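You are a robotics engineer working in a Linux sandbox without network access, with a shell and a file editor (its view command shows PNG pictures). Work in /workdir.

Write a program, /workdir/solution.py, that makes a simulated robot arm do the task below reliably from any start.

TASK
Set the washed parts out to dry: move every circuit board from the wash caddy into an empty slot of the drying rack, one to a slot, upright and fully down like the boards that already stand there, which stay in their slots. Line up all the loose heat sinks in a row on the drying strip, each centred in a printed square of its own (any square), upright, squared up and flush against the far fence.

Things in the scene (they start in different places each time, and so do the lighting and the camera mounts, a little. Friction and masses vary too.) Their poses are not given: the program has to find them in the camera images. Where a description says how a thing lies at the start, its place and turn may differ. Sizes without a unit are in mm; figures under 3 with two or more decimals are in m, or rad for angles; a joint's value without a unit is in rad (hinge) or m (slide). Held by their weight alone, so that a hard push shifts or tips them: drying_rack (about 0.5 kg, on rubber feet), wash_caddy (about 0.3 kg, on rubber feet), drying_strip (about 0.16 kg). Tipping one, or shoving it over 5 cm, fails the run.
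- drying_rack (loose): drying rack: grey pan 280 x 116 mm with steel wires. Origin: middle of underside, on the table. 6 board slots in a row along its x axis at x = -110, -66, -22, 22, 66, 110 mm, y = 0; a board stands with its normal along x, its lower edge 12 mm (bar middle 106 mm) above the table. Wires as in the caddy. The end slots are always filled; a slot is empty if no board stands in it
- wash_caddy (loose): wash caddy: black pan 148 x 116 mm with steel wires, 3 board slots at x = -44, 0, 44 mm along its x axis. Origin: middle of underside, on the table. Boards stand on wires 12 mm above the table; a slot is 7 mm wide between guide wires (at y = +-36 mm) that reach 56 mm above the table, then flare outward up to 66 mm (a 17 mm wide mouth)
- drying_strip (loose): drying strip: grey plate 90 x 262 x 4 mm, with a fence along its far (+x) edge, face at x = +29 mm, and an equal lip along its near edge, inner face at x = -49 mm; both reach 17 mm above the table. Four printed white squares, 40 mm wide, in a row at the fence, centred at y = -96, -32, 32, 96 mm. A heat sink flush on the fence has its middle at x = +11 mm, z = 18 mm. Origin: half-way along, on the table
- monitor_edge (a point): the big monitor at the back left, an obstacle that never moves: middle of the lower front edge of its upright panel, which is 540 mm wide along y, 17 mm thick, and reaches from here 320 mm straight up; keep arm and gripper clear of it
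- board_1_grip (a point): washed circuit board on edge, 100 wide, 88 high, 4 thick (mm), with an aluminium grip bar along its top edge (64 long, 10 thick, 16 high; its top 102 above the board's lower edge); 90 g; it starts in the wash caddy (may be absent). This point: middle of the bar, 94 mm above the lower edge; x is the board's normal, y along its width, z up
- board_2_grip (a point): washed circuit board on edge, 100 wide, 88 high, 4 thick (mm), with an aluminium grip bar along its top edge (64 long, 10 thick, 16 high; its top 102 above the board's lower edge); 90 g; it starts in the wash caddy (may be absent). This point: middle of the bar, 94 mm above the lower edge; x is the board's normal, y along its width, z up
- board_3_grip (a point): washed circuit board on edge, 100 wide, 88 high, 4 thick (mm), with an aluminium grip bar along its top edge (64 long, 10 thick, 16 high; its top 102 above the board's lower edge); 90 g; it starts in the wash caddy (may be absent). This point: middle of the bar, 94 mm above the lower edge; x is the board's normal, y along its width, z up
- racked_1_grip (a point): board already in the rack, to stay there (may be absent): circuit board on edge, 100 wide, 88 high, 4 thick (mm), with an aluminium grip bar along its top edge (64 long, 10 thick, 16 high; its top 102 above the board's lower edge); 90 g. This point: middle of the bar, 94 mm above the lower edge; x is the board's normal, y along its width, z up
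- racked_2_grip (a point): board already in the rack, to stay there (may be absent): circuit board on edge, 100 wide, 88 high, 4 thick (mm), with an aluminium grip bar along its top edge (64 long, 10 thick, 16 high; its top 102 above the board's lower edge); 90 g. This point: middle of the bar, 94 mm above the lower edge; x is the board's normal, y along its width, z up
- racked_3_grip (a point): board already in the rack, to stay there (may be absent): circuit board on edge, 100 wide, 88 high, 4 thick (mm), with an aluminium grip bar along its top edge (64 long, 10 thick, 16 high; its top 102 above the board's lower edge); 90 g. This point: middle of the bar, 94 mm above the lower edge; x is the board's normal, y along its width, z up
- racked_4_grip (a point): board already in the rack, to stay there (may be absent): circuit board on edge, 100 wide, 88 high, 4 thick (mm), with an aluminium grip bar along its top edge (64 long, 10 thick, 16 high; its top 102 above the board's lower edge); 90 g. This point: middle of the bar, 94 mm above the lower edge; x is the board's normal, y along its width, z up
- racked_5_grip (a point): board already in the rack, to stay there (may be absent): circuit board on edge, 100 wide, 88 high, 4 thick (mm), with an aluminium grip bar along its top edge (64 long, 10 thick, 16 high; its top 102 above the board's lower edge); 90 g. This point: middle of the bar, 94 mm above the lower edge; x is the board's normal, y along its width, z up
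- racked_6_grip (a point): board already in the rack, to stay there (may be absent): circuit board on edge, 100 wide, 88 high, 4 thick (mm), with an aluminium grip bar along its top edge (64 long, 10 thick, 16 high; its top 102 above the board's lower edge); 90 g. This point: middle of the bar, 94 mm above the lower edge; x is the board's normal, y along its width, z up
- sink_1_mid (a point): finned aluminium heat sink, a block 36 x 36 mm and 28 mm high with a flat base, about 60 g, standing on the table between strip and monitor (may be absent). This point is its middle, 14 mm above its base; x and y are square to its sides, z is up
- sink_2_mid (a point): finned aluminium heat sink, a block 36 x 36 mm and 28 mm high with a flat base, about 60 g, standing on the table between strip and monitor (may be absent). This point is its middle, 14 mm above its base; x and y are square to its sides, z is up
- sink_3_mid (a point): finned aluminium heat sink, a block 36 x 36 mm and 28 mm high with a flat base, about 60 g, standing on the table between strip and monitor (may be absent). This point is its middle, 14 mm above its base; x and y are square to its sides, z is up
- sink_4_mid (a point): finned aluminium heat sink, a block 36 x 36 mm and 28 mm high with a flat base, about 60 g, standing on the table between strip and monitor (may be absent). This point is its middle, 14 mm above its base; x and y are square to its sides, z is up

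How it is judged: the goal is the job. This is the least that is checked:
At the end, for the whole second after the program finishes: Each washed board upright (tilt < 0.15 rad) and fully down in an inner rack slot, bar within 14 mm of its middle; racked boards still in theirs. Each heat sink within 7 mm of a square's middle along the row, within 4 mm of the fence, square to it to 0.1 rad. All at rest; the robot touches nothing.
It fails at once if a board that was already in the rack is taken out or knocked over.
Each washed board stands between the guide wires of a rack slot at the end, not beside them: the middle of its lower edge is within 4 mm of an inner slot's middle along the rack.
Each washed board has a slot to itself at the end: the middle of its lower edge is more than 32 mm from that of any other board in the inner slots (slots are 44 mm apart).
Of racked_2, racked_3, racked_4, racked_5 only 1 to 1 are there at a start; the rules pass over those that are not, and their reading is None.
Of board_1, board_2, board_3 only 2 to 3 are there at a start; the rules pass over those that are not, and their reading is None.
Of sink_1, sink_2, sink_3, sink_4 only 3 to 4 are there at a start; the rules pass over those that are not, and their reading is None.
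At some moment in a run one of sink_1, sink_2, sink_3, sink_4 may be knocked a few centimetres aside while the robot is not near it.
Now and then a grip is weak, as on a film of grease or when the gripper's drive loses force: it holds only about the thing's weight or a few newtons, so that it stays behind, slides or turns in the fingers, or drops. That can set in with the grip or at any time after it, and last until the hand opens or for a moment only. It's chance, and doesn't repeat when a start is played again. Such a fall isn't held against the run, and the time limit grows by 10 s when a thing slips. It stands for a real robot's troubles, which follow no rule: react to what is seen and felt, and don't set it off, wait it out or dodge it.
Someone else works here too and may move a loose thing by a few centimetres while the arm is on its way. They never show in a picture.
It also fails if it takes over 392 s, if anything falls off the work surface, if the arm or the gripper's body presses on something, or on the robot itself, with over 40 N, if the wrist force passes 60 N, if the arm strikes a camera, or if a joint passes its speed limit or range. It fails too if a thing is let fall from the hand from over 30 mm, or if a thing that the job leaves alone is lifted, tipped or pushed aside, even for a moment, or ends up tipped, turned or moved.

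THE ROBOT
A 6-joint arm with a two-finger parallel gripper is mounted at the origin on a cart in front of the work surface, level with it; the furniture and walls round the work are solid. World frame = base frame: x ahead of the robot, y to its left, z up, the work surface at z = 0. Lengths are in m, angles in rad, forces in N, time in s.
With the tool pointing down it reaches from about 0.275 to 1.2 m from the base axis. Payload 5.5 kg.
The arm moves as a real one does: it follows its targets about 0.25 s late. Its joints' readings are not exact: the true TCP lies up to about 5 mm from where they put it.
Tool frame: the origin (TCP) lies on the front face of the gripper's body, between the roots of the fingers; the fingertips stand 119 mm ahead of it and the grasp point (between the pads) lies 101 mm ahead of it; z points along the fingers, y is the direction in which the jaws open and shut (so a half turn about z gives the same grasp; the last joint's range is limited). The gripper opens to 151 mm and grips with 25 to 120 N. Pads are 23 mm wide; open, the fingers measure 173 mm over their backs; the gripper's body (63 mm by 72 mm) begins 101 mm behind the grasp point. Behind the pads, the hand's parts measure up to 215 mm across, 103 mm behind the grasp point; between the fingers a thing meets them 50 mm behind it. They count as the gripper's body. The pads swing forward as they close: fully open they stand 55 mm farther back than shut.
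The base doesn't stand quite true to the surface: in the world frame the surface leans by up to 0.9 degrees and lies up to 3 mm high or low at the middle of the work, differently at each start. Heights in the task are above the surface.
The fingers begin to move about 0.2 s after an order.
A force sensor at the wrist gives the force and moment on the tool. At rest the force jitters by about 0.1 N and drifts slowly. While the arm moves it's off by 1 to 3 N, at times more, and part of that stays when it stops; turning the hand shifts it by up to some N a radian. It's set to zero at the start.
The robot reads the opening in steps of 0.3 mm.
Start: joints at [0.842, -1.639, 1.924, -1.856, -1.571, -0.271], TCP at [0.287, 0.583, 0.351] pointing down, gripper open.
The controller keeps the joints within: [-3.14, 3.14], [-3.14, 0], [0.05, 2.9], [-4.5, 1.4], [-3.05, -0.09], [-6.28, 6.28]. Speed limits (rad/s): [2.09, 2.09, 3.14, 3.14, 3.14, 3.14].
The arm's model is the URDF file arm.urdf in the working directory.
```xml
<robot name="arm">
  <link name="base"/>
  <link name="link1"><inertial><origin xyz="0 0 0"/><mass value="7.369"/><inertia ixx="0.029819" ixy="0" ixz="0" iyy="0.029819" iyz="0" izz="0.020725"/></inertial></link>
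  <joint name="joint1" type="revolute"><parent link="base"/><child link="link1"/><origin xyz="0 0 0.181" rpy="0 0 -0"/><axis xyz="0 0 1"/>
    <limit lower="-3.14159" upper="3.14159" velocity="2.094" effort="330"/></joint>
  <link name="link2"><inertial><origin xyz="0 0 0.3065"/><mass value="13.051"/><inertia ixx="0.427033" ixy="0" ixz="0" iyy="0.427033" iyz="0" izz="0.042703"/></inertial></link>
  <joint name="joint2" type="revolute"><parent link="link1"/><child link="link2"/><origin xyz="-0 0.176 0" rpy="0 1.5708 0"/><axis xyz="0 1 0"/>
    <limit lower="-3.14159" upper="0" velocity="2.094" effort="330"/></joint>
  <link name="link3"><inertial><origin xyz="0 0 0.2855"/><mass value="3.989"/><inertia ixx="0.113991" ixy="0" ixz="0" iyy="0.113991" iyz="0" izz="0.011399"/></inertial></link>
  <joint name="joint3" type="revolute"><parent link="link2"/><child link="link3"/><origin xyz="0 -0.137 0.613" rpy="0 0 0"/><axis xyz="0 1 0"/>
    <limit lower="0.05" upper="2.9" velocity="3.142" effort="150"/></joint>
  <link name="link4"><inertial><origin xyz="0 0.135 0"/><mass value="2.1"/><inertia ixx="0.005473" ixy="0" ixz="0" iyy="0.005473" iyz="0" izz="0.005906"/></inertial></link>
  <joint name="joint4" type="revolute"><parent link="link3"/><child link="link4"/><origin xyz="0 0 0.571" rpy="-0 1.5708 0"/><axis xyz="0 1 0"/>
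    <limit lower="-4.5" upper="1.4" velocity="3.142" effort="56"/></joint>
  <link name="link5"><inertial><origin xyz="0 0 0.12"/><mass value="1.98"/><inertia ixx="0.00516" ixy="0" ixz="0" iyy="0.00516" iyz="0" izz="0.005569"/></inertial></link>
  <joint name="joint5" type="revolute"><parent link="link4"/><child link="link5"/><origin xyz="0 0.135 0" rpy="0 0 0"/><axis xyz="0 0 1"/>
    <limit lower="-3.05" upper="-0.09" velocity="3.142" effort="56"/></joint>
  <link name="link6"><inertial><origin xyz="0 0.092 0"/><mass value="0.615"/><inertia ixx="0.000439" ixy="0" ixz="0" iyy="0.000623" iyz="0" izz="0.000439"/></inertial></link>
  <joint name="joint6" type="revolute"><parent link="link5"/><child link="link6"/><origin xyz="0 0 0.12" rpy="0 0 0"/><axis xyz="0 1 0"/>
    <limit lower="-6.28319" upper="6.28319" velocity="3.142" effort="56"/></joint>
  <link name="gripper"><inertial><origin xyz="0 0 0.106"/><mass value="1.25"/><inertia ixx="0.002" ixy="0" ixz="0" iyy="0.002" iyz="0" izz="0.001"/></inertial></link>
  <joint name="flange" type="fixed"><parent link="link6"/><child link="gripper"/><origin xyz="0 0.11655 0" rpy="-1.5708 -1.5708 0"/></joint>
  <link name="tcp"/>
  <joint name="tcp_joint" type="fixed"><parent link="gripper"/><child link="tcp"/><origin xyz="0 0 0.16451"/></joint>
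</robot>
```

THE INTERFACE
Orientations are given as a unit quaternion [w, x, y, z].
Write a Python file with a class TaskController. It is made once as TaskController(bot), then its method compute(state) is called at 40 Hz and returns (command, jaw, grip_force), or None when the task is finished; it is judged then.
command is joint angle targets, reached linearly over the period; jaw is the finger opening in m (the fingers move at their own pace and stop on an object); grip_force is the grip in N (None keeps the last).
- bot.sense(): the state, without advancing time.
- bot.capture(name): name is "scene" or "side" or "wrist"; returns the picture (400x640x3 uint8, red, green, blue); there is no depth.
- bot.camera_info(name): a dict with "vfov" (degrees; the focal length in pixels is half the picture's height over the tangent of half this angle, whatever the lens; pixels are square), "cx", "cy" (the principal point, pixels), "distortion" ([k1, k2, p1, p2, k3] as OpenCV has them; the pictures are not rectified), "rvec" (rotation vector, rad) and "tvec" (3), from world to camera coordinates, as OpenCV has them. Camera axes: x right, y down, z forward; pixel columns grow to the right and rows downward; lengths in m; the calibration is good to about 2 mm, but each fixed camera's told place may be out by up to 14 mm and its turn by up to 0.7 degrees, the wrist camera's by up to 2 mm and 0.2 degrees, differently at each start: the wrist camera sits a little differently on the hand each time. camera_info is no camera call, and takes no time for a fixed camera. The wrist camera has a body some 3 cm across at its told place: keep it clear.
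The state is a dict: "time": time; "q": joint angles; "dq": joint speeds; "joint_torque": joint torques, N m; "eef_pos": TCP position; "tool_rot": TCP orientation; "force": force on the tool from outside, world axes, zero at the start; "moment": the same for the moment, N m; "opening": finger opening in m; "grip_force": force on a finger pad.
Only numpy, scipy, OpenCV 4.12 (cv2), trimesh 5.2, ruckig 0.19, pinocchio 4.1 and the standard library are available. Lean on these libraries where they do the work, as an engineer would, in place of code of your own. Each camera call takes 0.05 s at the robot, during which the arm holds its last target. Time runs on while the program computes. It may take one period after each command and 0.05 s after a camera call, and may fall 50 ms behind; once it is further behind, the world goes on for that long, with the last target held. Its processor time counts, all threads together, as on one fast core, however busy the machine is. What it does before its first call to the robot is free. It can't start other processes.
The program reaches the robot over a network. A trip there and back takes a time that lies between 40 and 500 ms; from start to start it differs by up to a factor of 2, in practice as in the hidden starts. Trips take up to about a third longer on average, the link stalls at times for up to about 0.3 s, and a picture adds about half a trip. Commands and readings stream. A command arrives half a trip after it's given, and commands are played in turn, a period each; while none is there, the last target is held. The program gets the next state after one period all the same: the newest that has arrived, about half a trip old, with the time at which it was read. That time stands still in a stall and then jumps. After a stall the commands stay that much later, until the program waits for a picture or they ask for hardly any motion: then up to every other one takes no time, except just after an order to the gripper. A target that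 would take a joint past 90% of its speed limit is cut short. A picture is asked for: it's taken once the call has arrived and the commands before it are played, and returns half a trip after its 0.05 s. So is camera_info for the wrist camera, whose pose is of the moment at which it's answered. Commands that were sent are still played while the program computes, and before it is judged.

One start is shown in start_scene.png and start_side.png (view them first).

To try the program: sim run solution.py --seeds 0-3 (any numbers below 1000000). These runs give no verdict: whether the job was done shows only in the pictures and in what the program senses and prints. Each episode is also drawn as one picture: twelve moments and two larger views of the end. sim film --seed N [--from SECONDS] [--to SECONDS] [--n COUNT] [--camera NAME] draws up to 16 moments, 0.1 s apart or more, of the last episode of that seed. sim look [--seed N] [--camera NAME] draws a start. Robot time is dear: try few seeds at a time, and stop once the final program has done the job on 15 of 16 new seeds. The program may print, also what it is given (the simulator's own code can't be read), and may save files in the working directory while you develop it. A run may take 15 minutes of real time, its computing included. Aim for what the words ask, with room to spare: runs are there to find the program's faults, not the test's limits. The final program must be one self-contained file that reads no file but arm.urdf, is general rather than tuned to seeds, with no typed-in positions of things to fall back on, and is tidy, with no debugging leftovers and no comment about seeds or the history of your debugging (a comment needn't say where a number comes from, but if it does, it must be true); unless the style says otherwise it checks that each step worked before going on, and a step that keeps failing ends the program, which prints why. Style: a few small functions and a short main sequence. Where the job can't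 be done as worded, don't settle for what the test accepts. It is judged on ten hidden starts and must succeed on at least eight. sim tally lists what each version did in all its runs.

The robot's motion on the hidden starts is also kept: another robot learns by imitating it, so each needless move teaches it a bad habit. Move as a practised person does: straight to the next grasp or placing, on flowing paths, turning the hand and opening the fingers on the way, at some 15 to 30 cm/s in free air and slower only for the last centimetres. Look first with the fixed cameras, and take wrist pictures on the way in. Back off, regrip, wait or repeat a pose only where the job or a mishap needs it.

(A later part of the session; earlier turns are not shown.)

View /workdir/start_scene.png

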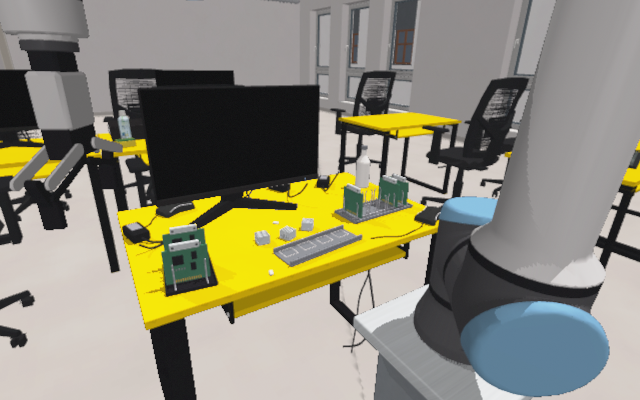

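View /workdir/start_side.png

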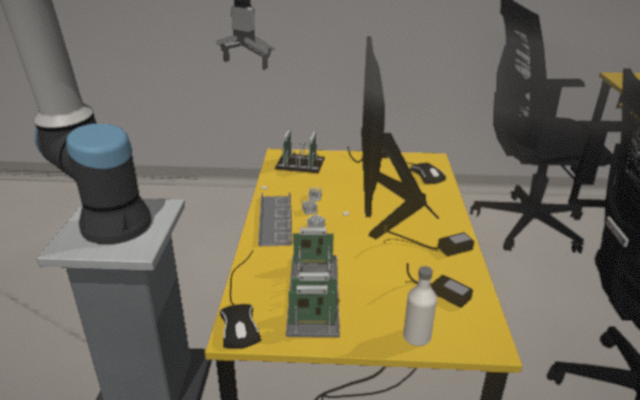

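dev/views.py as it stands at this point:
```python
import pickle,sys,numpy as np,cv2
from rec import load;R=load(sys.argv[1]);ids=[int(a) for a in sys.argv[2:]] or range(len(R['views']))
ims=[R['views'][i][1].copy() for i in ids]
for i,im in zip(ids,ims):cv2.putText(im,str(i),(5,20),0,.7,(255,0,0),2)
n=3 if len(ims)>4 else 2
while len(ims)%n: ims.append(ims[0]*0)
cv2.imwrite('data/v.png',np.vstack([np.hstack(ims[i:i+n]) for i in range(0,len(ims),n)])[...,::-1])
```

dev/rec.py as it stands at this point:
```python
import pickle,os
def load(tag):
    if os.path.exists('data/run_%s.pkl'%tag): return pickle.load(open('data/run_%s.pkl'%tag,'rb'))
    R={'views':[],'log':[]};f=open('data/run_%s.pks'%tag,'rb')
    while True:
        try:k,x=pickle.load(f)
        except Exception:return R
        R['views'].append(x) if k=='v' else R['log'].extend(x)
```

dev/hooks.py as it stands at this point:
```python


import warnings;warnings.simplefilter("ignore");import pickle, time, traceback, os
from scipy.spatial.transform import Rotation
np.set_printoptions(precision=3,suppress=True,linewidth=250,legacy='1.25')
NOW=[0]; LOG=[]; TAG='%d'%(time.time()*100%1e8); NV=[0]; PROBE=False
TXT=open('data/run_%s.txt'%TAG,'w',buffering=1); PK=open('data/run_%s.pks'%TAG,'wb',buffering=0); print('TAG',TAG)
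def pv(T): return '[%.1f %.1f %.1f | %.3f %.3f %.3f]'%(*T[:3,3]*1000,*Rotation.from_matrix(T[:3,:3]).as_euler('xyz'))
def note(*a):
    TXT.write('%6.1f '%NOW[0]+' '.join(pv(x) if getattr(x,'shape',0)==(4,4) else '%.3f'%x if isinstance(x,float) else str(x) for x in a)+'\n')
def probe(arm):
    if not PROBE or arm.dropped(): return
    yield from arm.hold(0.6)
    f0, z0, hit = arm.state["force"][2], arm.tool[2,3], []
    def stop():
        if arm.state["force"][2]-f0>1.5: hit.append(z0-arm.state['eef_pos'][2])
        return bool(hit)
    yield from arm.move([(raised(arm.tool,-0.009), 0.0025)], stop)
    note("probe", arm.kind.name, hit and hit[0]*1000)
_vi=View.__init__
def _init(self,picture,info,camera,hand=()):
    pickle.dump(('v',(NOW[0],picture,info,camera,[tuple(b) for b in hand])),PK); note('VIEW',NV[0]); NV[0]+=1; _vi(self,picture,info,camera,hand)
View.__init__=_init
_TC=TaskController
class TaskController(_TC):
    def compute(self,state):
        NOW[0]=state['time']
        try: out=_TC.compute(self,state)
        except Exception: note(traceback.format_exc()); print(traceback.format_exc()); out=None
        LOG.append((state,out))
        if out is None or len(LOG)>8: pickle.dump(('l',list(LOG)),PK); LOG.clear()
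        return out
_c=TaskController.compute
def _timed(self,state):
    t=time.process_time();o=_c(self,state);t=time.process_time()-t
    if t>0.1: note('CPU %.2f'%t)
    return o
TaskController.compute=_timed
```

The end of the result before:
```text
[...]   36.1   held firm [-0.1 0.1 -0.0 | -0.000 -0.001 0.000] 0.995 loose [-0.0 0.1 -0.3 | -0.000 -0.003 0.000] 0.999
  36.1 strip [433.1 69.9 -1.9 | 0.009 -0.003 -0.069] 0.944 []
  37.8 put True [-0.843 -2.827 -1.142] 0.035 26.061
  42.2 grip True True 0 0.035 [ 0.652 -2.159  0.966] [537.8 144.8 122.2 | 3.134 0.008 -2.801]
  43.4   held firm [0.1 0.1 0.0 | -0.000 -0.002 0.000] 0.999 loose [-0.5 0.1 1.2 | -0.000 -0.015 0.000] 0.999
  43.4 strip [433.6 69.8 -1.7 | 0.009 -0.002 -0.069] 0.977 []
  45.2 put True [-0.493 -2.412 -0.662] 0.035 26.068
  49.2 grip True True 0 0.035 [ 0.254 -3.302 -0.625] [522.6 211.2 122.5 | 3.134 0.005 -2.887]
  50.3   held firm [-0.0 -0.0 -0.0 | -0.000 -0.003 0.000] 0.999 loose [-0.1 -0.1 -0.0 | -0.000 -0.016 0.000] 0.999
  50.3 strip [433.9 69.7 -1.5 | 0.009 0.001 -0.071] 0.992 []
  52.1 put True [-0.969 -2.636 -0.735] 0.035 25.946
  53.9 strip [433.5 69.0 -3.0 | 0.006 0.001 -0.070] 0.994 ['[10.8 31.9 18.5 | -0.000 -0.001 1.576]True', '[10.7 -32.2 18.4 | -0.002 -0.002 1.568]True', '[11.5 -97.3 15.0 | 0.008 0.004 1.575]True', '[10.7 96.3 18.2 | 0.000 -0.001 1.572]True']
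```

```bash
cd /workdir; sed -i "s/TAG='%d'%(time.time()\*100%1e8)/TAG='%d%s'%(time.time()%1e5,os.urandom(2).hex())/" dev/hooks.py; grep -vE 'around|route|look lag|CPU|held' data/run_22514450.txt | sed -n '30,140p' | cut -c1-260; python dev/views.py 22514450 8 9 10 11 12 13 14 15 16 17 18 19 20
```

View /workdir/data/v.png

```text
  29.4 STEP rack_board
  32.9 VIEW 7
  32.9 rack [570.2 -270.6 -0.6 | -0.001 0.002 1.593] 1.000 was [570.0 -270.8 -1.3 | -0.001 0.002 1.593] [(0, 0.79, True), (1, 0.85, True), (2, 0.86, True), (3, 0.0, None), (4, 0.56, True), (5, 0.72, True)]
  32.9    boards {0: '[0.8 2.1 -0.1 | -0.002 0.036 -0.011]', 1: '[-2.1 1.7 -0.1 | -0.001 0.002 -0.010]', 2: '[-2.1 2.6 -0.1 | 0.000 -0.006 -0.001]', 4: '[-0.6 4.2 -0.0 | 0.000 -0.016 0.004]', 5: '[-0.4 4.6 -0.1 | -0.001 -0.027 0.006]'}
  35.2 put True [-1.585 -0.93  -1.246] 0.009 26.376
  35.7 STEP check_rack
  36.8 VIEW 8
  36.8 rack [570.1 -270.4 -1.1 | -0.002 0.002 1.592] 0.966 was [570.2 -270.6 -0.6 | -0.001 0.002 1.593] [(0, 0.74, True), (1, 0.73, True), (2, 0.83, True), (3, 0.88, True), (4, 0.62, False), (5, 0.55, True)]
  36.8    boards {0: '[0.9 1.7 -0.1 | -0.003 0.047 -0.011]', 1: '[-2.0 0.7 -0.0 | -0.002 0.011 -0.008]', 2: '[-2.2 1.1 -0.0 | -0.002 -0.001 -0.011]', 3: '[-2.4 3.3 -0.0 | -0.000 -0.017 0.001]', 4: '[-0.1 4.2 -0.0 | -0.000 -0.006 0.004]', 5: '[0.3 4.3 -0.0 | -0
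  36.8   sink False [580.5 -0.1 11.6 | -0.007 0.000 1.256] 0.942 212
  36.8   sink False [519.8 25.4 12.5 | -0.003 -0.001 1.288] 0.945 236
  36.8   sinks [580.5 -0.1 11.6 | -0.007 0.000 1.256] [519.8 25.4 12.5 | -0.003 -0.001 1.288] [576.4 250.6 14.0 | 0.000 0.000 0.000] [543.4 141.7 14.0 | 0.000 0.000 -0.300]
  36.8 STEP fetch_sink
  38.9 VIEW 9
  38.9   sink False [581.3 -0.1 12.8 | -0.004 0.003 1.254] 0.707 236
  38.9      other 0.665 [520.3 26.6 12.8 | 3.135 0.002 1.267] 0.952 125
  38.9   sink False [520.3 26.6 12.8 | 3.135 0.002 1.267] 0.952 125
  38.9   sink False [539.4 130.5 12.5 | -0.005 -0.002 1.325] 0.975 247
  38.9   sinks [581.3 -0.1 12.8 | -0.004 0.003 1.254] [520.3 26.6 12.8 | 3.135 0.002 1.267] [539.4 130.5 12.5 | -0.005 -0.002 1.325] [576.4 250.6 14.0 | 0.000 0.000 0.000]
  41.4 grip True True 0 0.035 [ 2.809 -1.028  3.668] [580.9 0.3 121.3 | -3.139 0.004 2.825]
  41.4 STEP line_up_sink
  42.7 VIEW 10
  42.7   sinks [520.3 26.6 12.8 | 3.135 0.002 1.267] [539.4 130.5 12.5 | -0.005 -0.002 1.325] [576.4 250.6 14.0 | 0.000 0.000 0.000]
  42.7 strip [429.5 60.7 -3.9 | -0.002 -0.004 0.002] 0.955 []
  44.6 put True [-0.846  0.02  -1.227] 0.035 25.771
  45.1 STEP fetch_sink
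  46.8 VIEW 11
  46.8   sink False [539.7 130.3 12.2 | -0.009 0.002 1.318] 0.714 236
  46.8   sink False [555.6 307.6 11.5 | -0.014 0.000 1.640] 0.979 274
  46.8   sinks [539.7 130.3 12.2 | -0.009 0.002 1.318] [555.6 307.6 11.5 | -0.014 0.000 1.640] [520.3 26.6 12.8 | 3.135 0.002 1.267] [441.7 -35.8 14.3 | -0.004 0.002 1.574]
  49.0 grip True True 0 0.035 [2.792 0.387 3.299] [538.8 130.7 120.7 | -3.140 0.009 2.888]
  49.0 STEP line_up_sink
  50.4 VIEW 12
  50.4   fins 0.8349419 11 -96 1.571
  50.4   sinks [555.6 307.6 11.5 | -0.014 0.000 1.640] [520.3 26.6 12.8 | 3.135 0.002 1.267] [441.4 -35.3 13.1 | -0.009 0.002 1.575]
  50.4 strip [430.3 60.7 -4.0 | -0.001 -0.010 0.004] 0.929 []
  52.3 put True [-1.067 -0.18  -0.961] 0.035 25.848
  52.8 STEP fetch_sink
  54.8 VIEW 13
  54.8      other 0.619 [555.8 307.4 13.0 | 3.141 -0.005 0.067] 0.747 99
  54.8   sink False [555.8 307.4 13.0 | 3.141 -0.005 0.067] 0.747 99
  54.8   sinks [555.8 307.4 13.0 | 3.141 -0.005 0.067] [520.3 26.6 12.8 | 3.135 0.002 1.267] [442.4 -37.2 13.2 | -0.009 0.002 1.577] [442.1 26.9 14.2 | -0.010 0.001 1.576]
  58.0 grip True True 10 0.035 [-2.178  0.747 15.551] [560.7 227.0 93.6 | 3.134 -0.785 1.643]
  61.3 put True [-0.884 -1.608 -1.253] 0.035 25.531
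  61.8 STEP fetch_sink
  64.2 VIEW 14
  64.2      other 0.636 [520.1 26.0 14.9 | -0.035 -0.010 1.275] 0.654 239
  64.2   sink False [520.8 26.1 11.8 | -0.009 -0.000 1.274] 0.636 245
  64.2   sinks [520.8 26.1 11.8 | -0.009 -0.000 1.274] [441.6 -36.3 12.7 | -0.009 0.002 1.576] [441.3 27.8 13.7 | -0.010 0.001 1.575] [555.7 282.4 15.6 | 1.572 0.006 -3.142]
  66.6 grip True True 0 0.035 [-10.087   1.374  21.22 ] [519.8 26.4 120.3 | 3.141 0.009 2.845]
  66.6 STEP line_up_sink
  67.7 VIEW 15
  67.7   fins 0.8425933 11 -32 1.571
  67.7   fins 0.8201957 11 -95 1.571
  67.7      other 0.291 [558.8 282.7 14.0 | 1.629 1.553 0.071] 0.990 204
  67.7   sink False [558.8 282.7 14.0 | 1.629 1.553 0.071] 0.990 204
  67.7   sinks [558.8 282.7 14.0 | 1.629 1.553 0.071] [442.1 -35.5 12.7 | -0.008 0.004 1.577] [441.9 28.6 13.6 | -0.009 0.003 1.576]
  67.7 strip [431.0 60.7 -3.8 | -0.001 -0.009 0.005] 0.952 []
  69.7 put True [-1.145 -0.097 -0.982] 0.035 25.663
  70.2 STEP fetch_sink
  71.9 VIEW 16
  71.9      other 0.395 [558.5 280.3 16.7 | 1.177 1.562 -0.392] 0.680 180
  71.9   sink False [558.5 280.3 16.7 | 1.177 1.562 -0.392] 0.680 180
  71.9   sinks [558.5 280.3 16.7 | 1.177 1.562 -0.392] [443.9 -36.9 12.7 | -0.008 0.004 1.578] [443.5 27.2 13.6 | -0.009 0.003 1.578] [443.2 91.3 14.3 | -0.009 0.001 1.577]
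  75.6 grip True True 8 0.035 [-0.403  0.22   3.084] [558.1 196.1 101.4 | 3.130 -0.782 1.581]
  78.6 put True [-0.838  0.042 -1.89 ] 0.035 25.290
  79.1 STEP fetch_sink
  81.0 VIEW 17
  81.0   fins 0.42557573 16 37 1.571
  81.0      other 0.642 [560.7 280.0 17.1 | -0.009 -0.042 -0.002] 0.658 193
  81.0   sink False [562.1 280.2 12.7 | -0.002 -0.007 -0.000] 0.642 191
  81.0   sinks [562.1 280.2 12.7 | -0.002 -0.007 -0.000] [443.7 -37.0 12.7 | -0.008 0.004 1.578] [443.3 27.1 13.6 | -0.009 0.003 1.578] [443.0 91.2 14.3 | -0.009 0.001 1.577]
  83.4 grip True True 0 0.035 [2.313 0.317 3.143] [561.3 280.4 121.2 | -3.140 0.007 3.141]
  83.4 STEP line_up_sink
  84.9 VIEW 18
  84.9   fins 0.8361503 11 -33 1.571
  84.9   fins 0.7902642 11 31 1.571
  84.9   fins 0.5814634 11 -88 1.571
  84.9   sinks [442.6 -36.1 12.1 | -0.004 0.003 1.576] [442.4 28.0 13.0 | -0.005 0.002 1.575] [442.3 92.1 13.8 | -0.005 0.001 1.574]
  84.9 strip [431.6 60.0 -2.5 | -0.004 -0.005 0.003] 0.979 []
  86.9 put True [-1.644 -0.424 -0.594] 0.035 25.923
  87.5 STEP check_strip
  88.9 VIEW 19
  88.9   fins 0.8217492 11 -91 1.571
  88.9   fins 0.76255095 9 95 0.000
  88.9   fins 0.56442136 11 -32 1.571
  88.9   fins 0.5096125 11 28 1.571
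  88.9   sink True [443.0 -38.5 9.5 | -0.003 0.002 1.577] 0.881 202
  88.9   sink True [441.2 155.0 12.9 | -0.002 -0.004 0.013] 0.923 227
  88.9   sink True [442.4 26.9 10.5 | -0.003 0.001 1.584] 0.601 193
  88.9      other 0.494 [443.4 87.0 24.5 | -0.295 -0.050 1.579] 0.555 178
  88.9   sink True [434.5 88.2 13.3 | -0.004 0.002 1.573] 0.494 218
  88.9   sinks [443.0 -38.5 9.5 | -0.003 0.002 1.577] [441.2 155.0 12.9 | -0.002 -0.004 0.013] [442.4 26.9 10.5 | -0.003 0.001 1.584] [434.5 88.2 13.3 | -0.004 0.002 1.573]
  88.9 strip [431.1 59.7 -4.9 | -0.006 -0.004 0.003] 0.999 ['[11.8 -98.3 13.7 | 0.001 -0.005 1.575]True', '[10.4 95.2 18.4 | 0.004 0.000 0.010]True', '[11.3 -32.9 15.1 | 0.000 -0.006 1.581]True', '[3.6 28.4 18.3 | -0.000 -0.005 1.571]False']
  88.9 STEP fetch_sink
  90.3 VIEW 20
  90.3   fins 0.7990835 8 95 0.000
  90.3   fins 0.7518002 11 -97 1.571
  90.3   fins 0.65202034 11 -34 1.571
  90.3   fins 0.5870947 10 29 1.571
  90.3   sink True [442.0 155.3 13.0 | -0.002 -0.004 0.014] 0.940 231
  90.3   sink True [442.0 89.0 13.3 | -0.004 0.007 1.579] 0.511 235
  90.3   sinks [442.0 155.3 13.0 | -0.002 -0.004 0.014] [442.0 89.0 13.3 | -0.004 0.007 1.579] [443.9 -38.2 9.5 | -0.003 0.002 1.578] [443.2 27.2 10.5 | -0.003 0.001 1.584]
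  90.3 MISHAP a heat sink is not where it was
```

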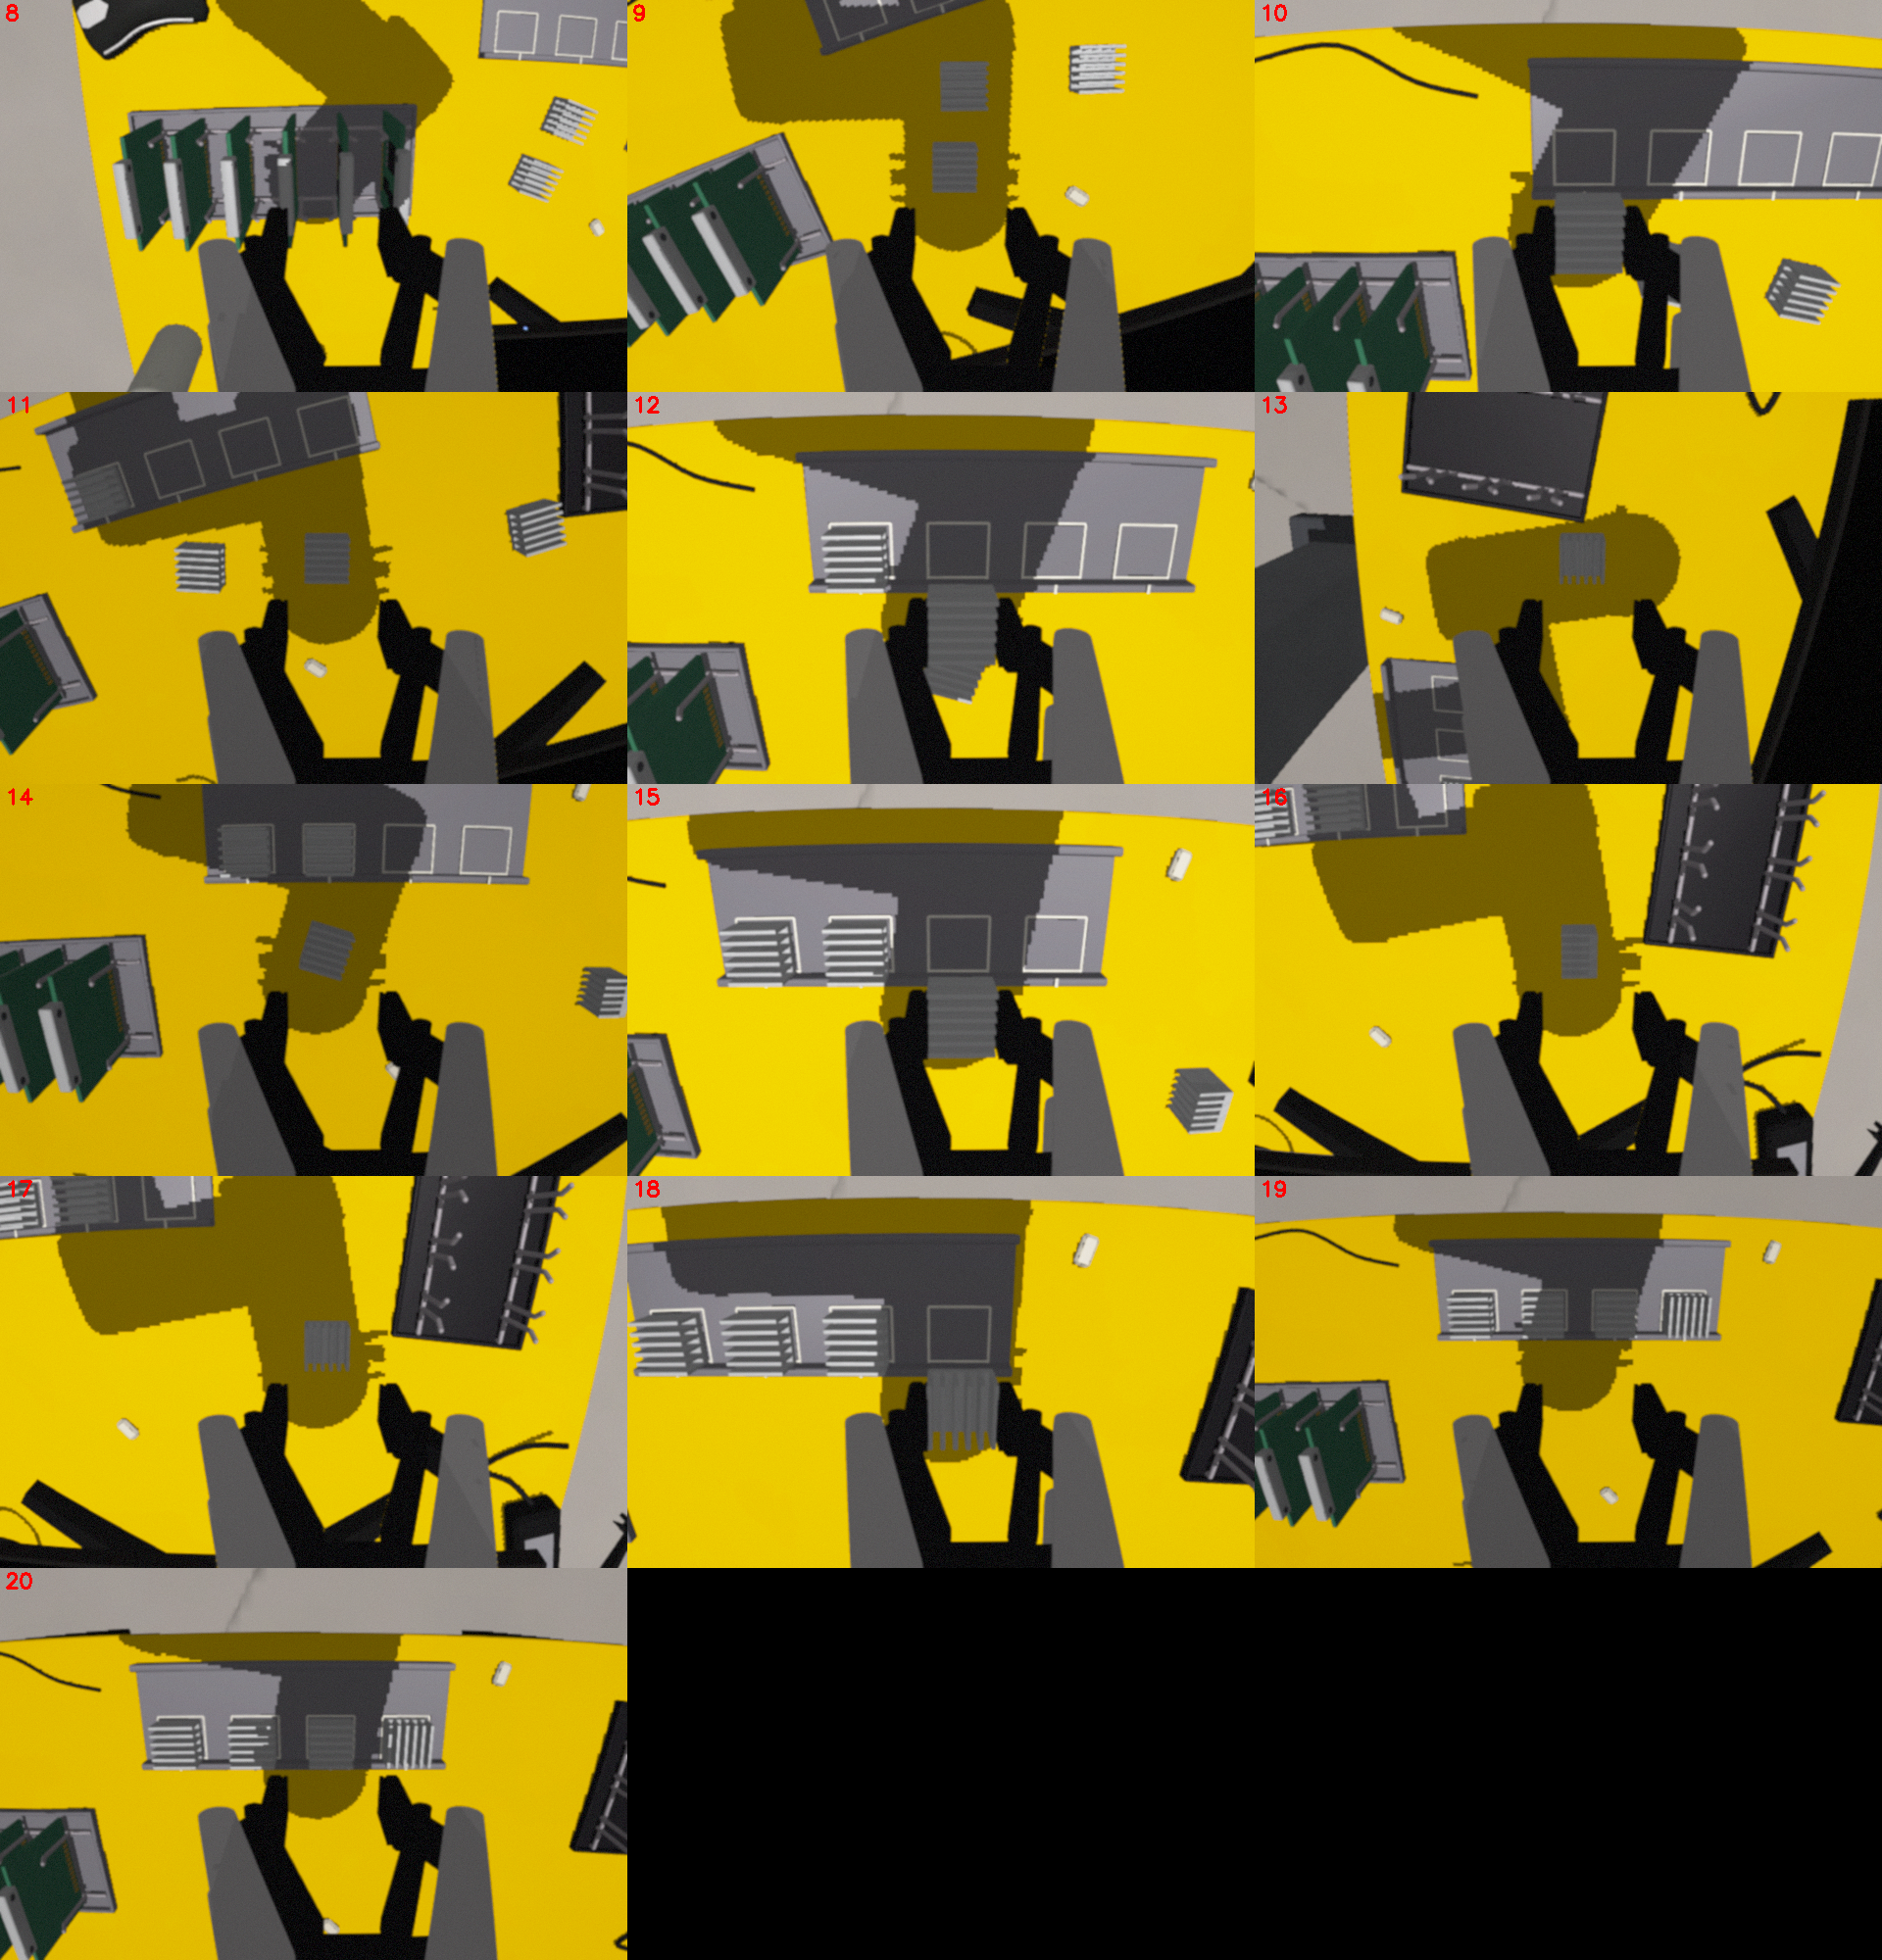

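```bash
cd /workdir; cat > dev/peak.py <<'E'
import sys,numpy as np
from rec import load;R=load(sys.argv[1]);last=-9
for st,o in R['log']:
    if np.linalg.norm(st['force'])>float(sys.argv[2]): print('%.2f'%st['time'],(st['eef_pos']*1000).round(1),st['force'].round(1),round(st['opening']*1000,1),round(st['grip_force'],1))
E
python dev/peak.py 22514450 24 | head -30; grep -a -vE 'around|route|look lag|CPU|held' data/run_22514445.txt | awk '$1>56.95 && $1<92' | cut -c1-300; sim film --seed 2 --from 36 --to 90 --n 12
```

```text
78.72 [474.3 280.6 101.6] [-6.1 -1.7 24.7] 34.6 27.6
78.74 [474.6 280.6 101.5] [-7.  -2.1 29.9] 34.6 28.0
78.74 [474.6 280.6 101.5] [-7.  -2.1 29.9] 34.6 28.0
78.77 [474.9 280.7 101.3] [-7.8 -2.1 33.4] 34.6 28.3
78.81 [475.2 280.8 101.1] [-9.  -2.5 37.4] 34.6 28.7
78.83 [475.4 280.8 101.1] [-9.4 -2.5 38.9] 34.6 28.9
78.85 [475.4 280.8 101. ] [-9.7 -2.5 39.6] 34.6 28.9
78.88 [475.5 280.8 101. ] [-10.1  -2.7  40.1] 34.6 29.0
78.91 [475.6 280.8 101. ] [-10.   -2.7  40.6] 34.6 29.1
78.93 [475.6 280.8 100.9] [-10.1  -2.9  40.7] 34.6 29.1
78.97 [475.6 280.9 100.9] [-10.   -2.9  40.9] 34.6 29.1
78.97 [475.6 280.9 100.9] [-10.1  -2.9  40.7] 34.6 29.1
79.00 [475.6 280.9 100.9] [-10.7  -3.   41.2] 34.6 29.1
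79.03 [475.6 280.9 100.9] [ 2.  -2.2 26.4] 35.4 16.8
  57.0 put True [-0.366  1.78  -0.809] 0.035 26.041
  57.6 STEP fetch_sink
  59.0 VIEW 14
  59.0   fins 0.7577133 11 -32 1.571
  59.0   fins 0.7381087 10 -97 1.571
  59.0   sink False [576.4 167.7 14.3 | -0.005 -0.007 1.569] 0.986 212
  59.0   sinks [576.4 167.7 14.3 | -0.005 -0.007 1.569] [490.0 -2.9 15.8 | 0.000 -0.005 1.489] [495.4 60.9 17.1 | -0.003 -0.005 1.488] [609.2 232.9 14.2 | 0.001 -0.004 1.571]
  59.0 MISHAP a heat sink is not where it was
  59.0 STEP fetch_sink
  60.4 VIEW 15
  60.4   fins 0.6616235 12 -33 1.571
  60.4   fins 0.5972587 12 -91 1.571
  60.4   sink True [489.9 -4.0 15.9 | 0.001 -0.005 1.483] 0.931 262
  60.4   sink False [576.6 168.0 14.8 | -0.007 -0.004 1.565] 0.994 235
  60.4   sink False [609.0 232.2 14.4 | -0.001 -0.004 1.556] 0.982 174
  60.4   sinks [489.9 -4.0 15.9 | 0.001 -0.005 1.483] [576.6 168.0 14.8 | -0.007 -0.004 1.565] [609.0 232.2 14.4 | -0.001 -0.004 1.556] [495.2 61.3 17.1 | -0.003 -0.005 1.487]
  62.8 grip True True 0 0.035 [-7.722  0.666 17.834] [575.9 167.6 123.2 | 3.137 0.007 3.135]
  62.8 STEP line_up_sink
  63.9 VIEW 16
  63.9   fins 0.8385754 11 -32 1.571
  63.9   fins 0.7607773 11 -96 1.571
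  63.9   sinks [489.9 -3.9 15.6 | 0.004 -0.003 1.483] [609.0 232.2 14.4 | -0.001 -0.004 1.556] [495.1 61.4 16.7 | -0.000 -0.003 1.488]
  63.9 strip [487.0 94.1 -0.1 | 0.008 -0.005 -0.084] 0.967 []
  65.8 put True [-0.865  1.396 -1.005] 0.035 26.005
  66.3 STEP fetch_sink
  67.8 VIEW 17
  67.8   sink False [608.6 231.6 15.8 | -0.001 -0.004 1.562] 1.000 235
  67.8   sinks [608.6 231.6 15.8 | -0.001 -0.004 1.562] [489.9 -3.9 15.6 | 0.004 -0.003 1.484] [495.2 61.4 16.7 | -0.000 -0.003 1.488] [500.5 125.0 18.2 | -0.005 -0.008 1.488]
  70.2 grip True True 0 0.035 [-7.615 -0.057 17.521] [608.5 231.2 124.2 | 3.138 0.001 3.133]
  70.2 STEP line_up_sink
  71.4 VIEW 18
  71.4   fins 0.8409714 11 -33 1.571
  71.4   fins 0.8296889 -20 63 1.571
  71.4   fins 0.46007186 11 -88 1.571
  71.4   fins 0.38947856 16 36 1.571
  71.4   sink True [472.0 158.7 17.7 | -0.001 -0.004 1.493] 0.957 271
  71.4      other 0.459 [499.4 129.4 25.6 | 0.261 0.127 1.449] 0.397 281
  71.4   sink True [499.0 128.0 16.2 | 0.002 -0.004 1.484] 0.459 266
  71.4   sinks [472.0 158.7 17.7 | -0.001 -0.004 1.493] [499.0 128.0 16.2 | 0.002 -0.004 1.484] [489.9 -3.8 14.5 | 0.010 0.001 1.483] [495.2 61.4 15.4 | 0.006 0.001 1.487]
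  71.4 strip [486.9 94.0 0.2 | 0.004 0.000 -0.084] 0.982 ['[-20.3 63.3 17.2 | -0.001 0.000 1.577]False', '[9.1 35.0 15.8 | 0.002 -0.000 1.568]True']
  73.5 put True [-1.039  1.406 -0.545] 0.035 26.110
  74.0 STEP fetch_sink
  75.5 VIEW 19
  75.5   fins 0.8089268 10 -32 1.571
  75.5   fins 0.7870616 10 -96 1.571
  75.5   fins 0.7697186 -21 63 1.571
  75.5   fins 0.3915531 -28 -6 1.571
  75.5   sink True [472.2 158.4 17.3 | -0.002 -0.004 1.495] 0.977 231
  75.5      other 0.368 [464.2 91.9 29.9 | -0.112 0.296 1.418] 0.433 226
  75.5   sink True [459.0 90.9 18.0 | -0.000 -0.004 1.503] 0.368 230
  75.5   sinks [472.2 158.4 17.3 | -0.002 -0.004 1.495] [499.3 127.7 15.7 | 0.002 -0.004 1.485] [490.4 -4.1 14.0 | 0.010 0.000 1.485] [495.6 61.2 14.9 | 0.006 0.000 1.489] [608.6 231.6 15.8 | -0.001 -0.004 1.562]
  78.0 grip True True 5 0.035 [-4.993  0.954 20.419] [431.2 161.1 129.4 | 3.138 0.352 3.065]
  78.0 STEP line_up_sink
  79.2 VIEW 20
  79.2   fins 0.6760789 11 -35 1.571
  79.2   fins 0.49323025 11 -89 1.571
  79.2   sinks [500.8 128.5 14.3 | 0.004 -0.006 1.483] [491.7 -3.3 12.3 | 0.012 -0.002 1.482] [497.0 62.0 13.4 | 0.008 -0.002 1.487] [608.6 231.6 15.8 | -0.001 -0.004 1.562]
  79.2 strip [487.9 94.4 0.5 | 0.004 0.002 -0.087] 0.971 []
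  81.0 put True [-0.827  0.947 -1.303] 0.035 26.111
  81.5 STEP fetch_sink
  82.8 VIEW 21
  82.8   sink False [608.0 230.8 15.8 | -0.000 -0.004 1.555] 1.000 236
  82.8   sinks [608.0 230.8 15.8 | -0.000 -0.004 1.555] [499.5 128.5 14.4 | 0.004 -0.006 1.486] [490.9 -3.4 12.3 | 0.012 -0.002 1.486] [496.0 61.9 13.4 | 0.008 -0.002 1.490] [505.7 188.9 18.9 | 0.002 -0.004 1.487]
  85.2 grip True True 0 0.035 [-0.192  2.195  1.064] [608.0 230.4 124.2 | 3.138 0.000 3.126]
  86.4 put True [-0.12   1.927 -1.094] 0.035 26.058
  86.9 STEP fetch_sink
  88.0 VIEW 22
  88.0   sink False [607.8 229.7 15.9 | -0.001 -0.004 1.568] 1.000 236
  88.0   sinks [607.8 229.7 15.9 | -0.001 -0.004 1.568] [499.5 128.3 14.4 | 0.004 -0.006 1.486] [490.8 -3.6 12.3 | 0.012 -0.002 1.486] [496.0 61.7 13.4 | 0.008 -0.002 1.490] [505.7 188.8 18.9 | 0.002 -0.004 1.487]
  90.4 grip True True 0 0.035 [2.786 1.439 3.711] [607.7 229.2 124.3 | 3.138 0.001 3.138]
  91.6 put True [-0.658  1.216 -1.221] 0.035 26.085
picture: /workdir/pics/part_4_2.png
```

View /workdir/pics/part_4_2.png

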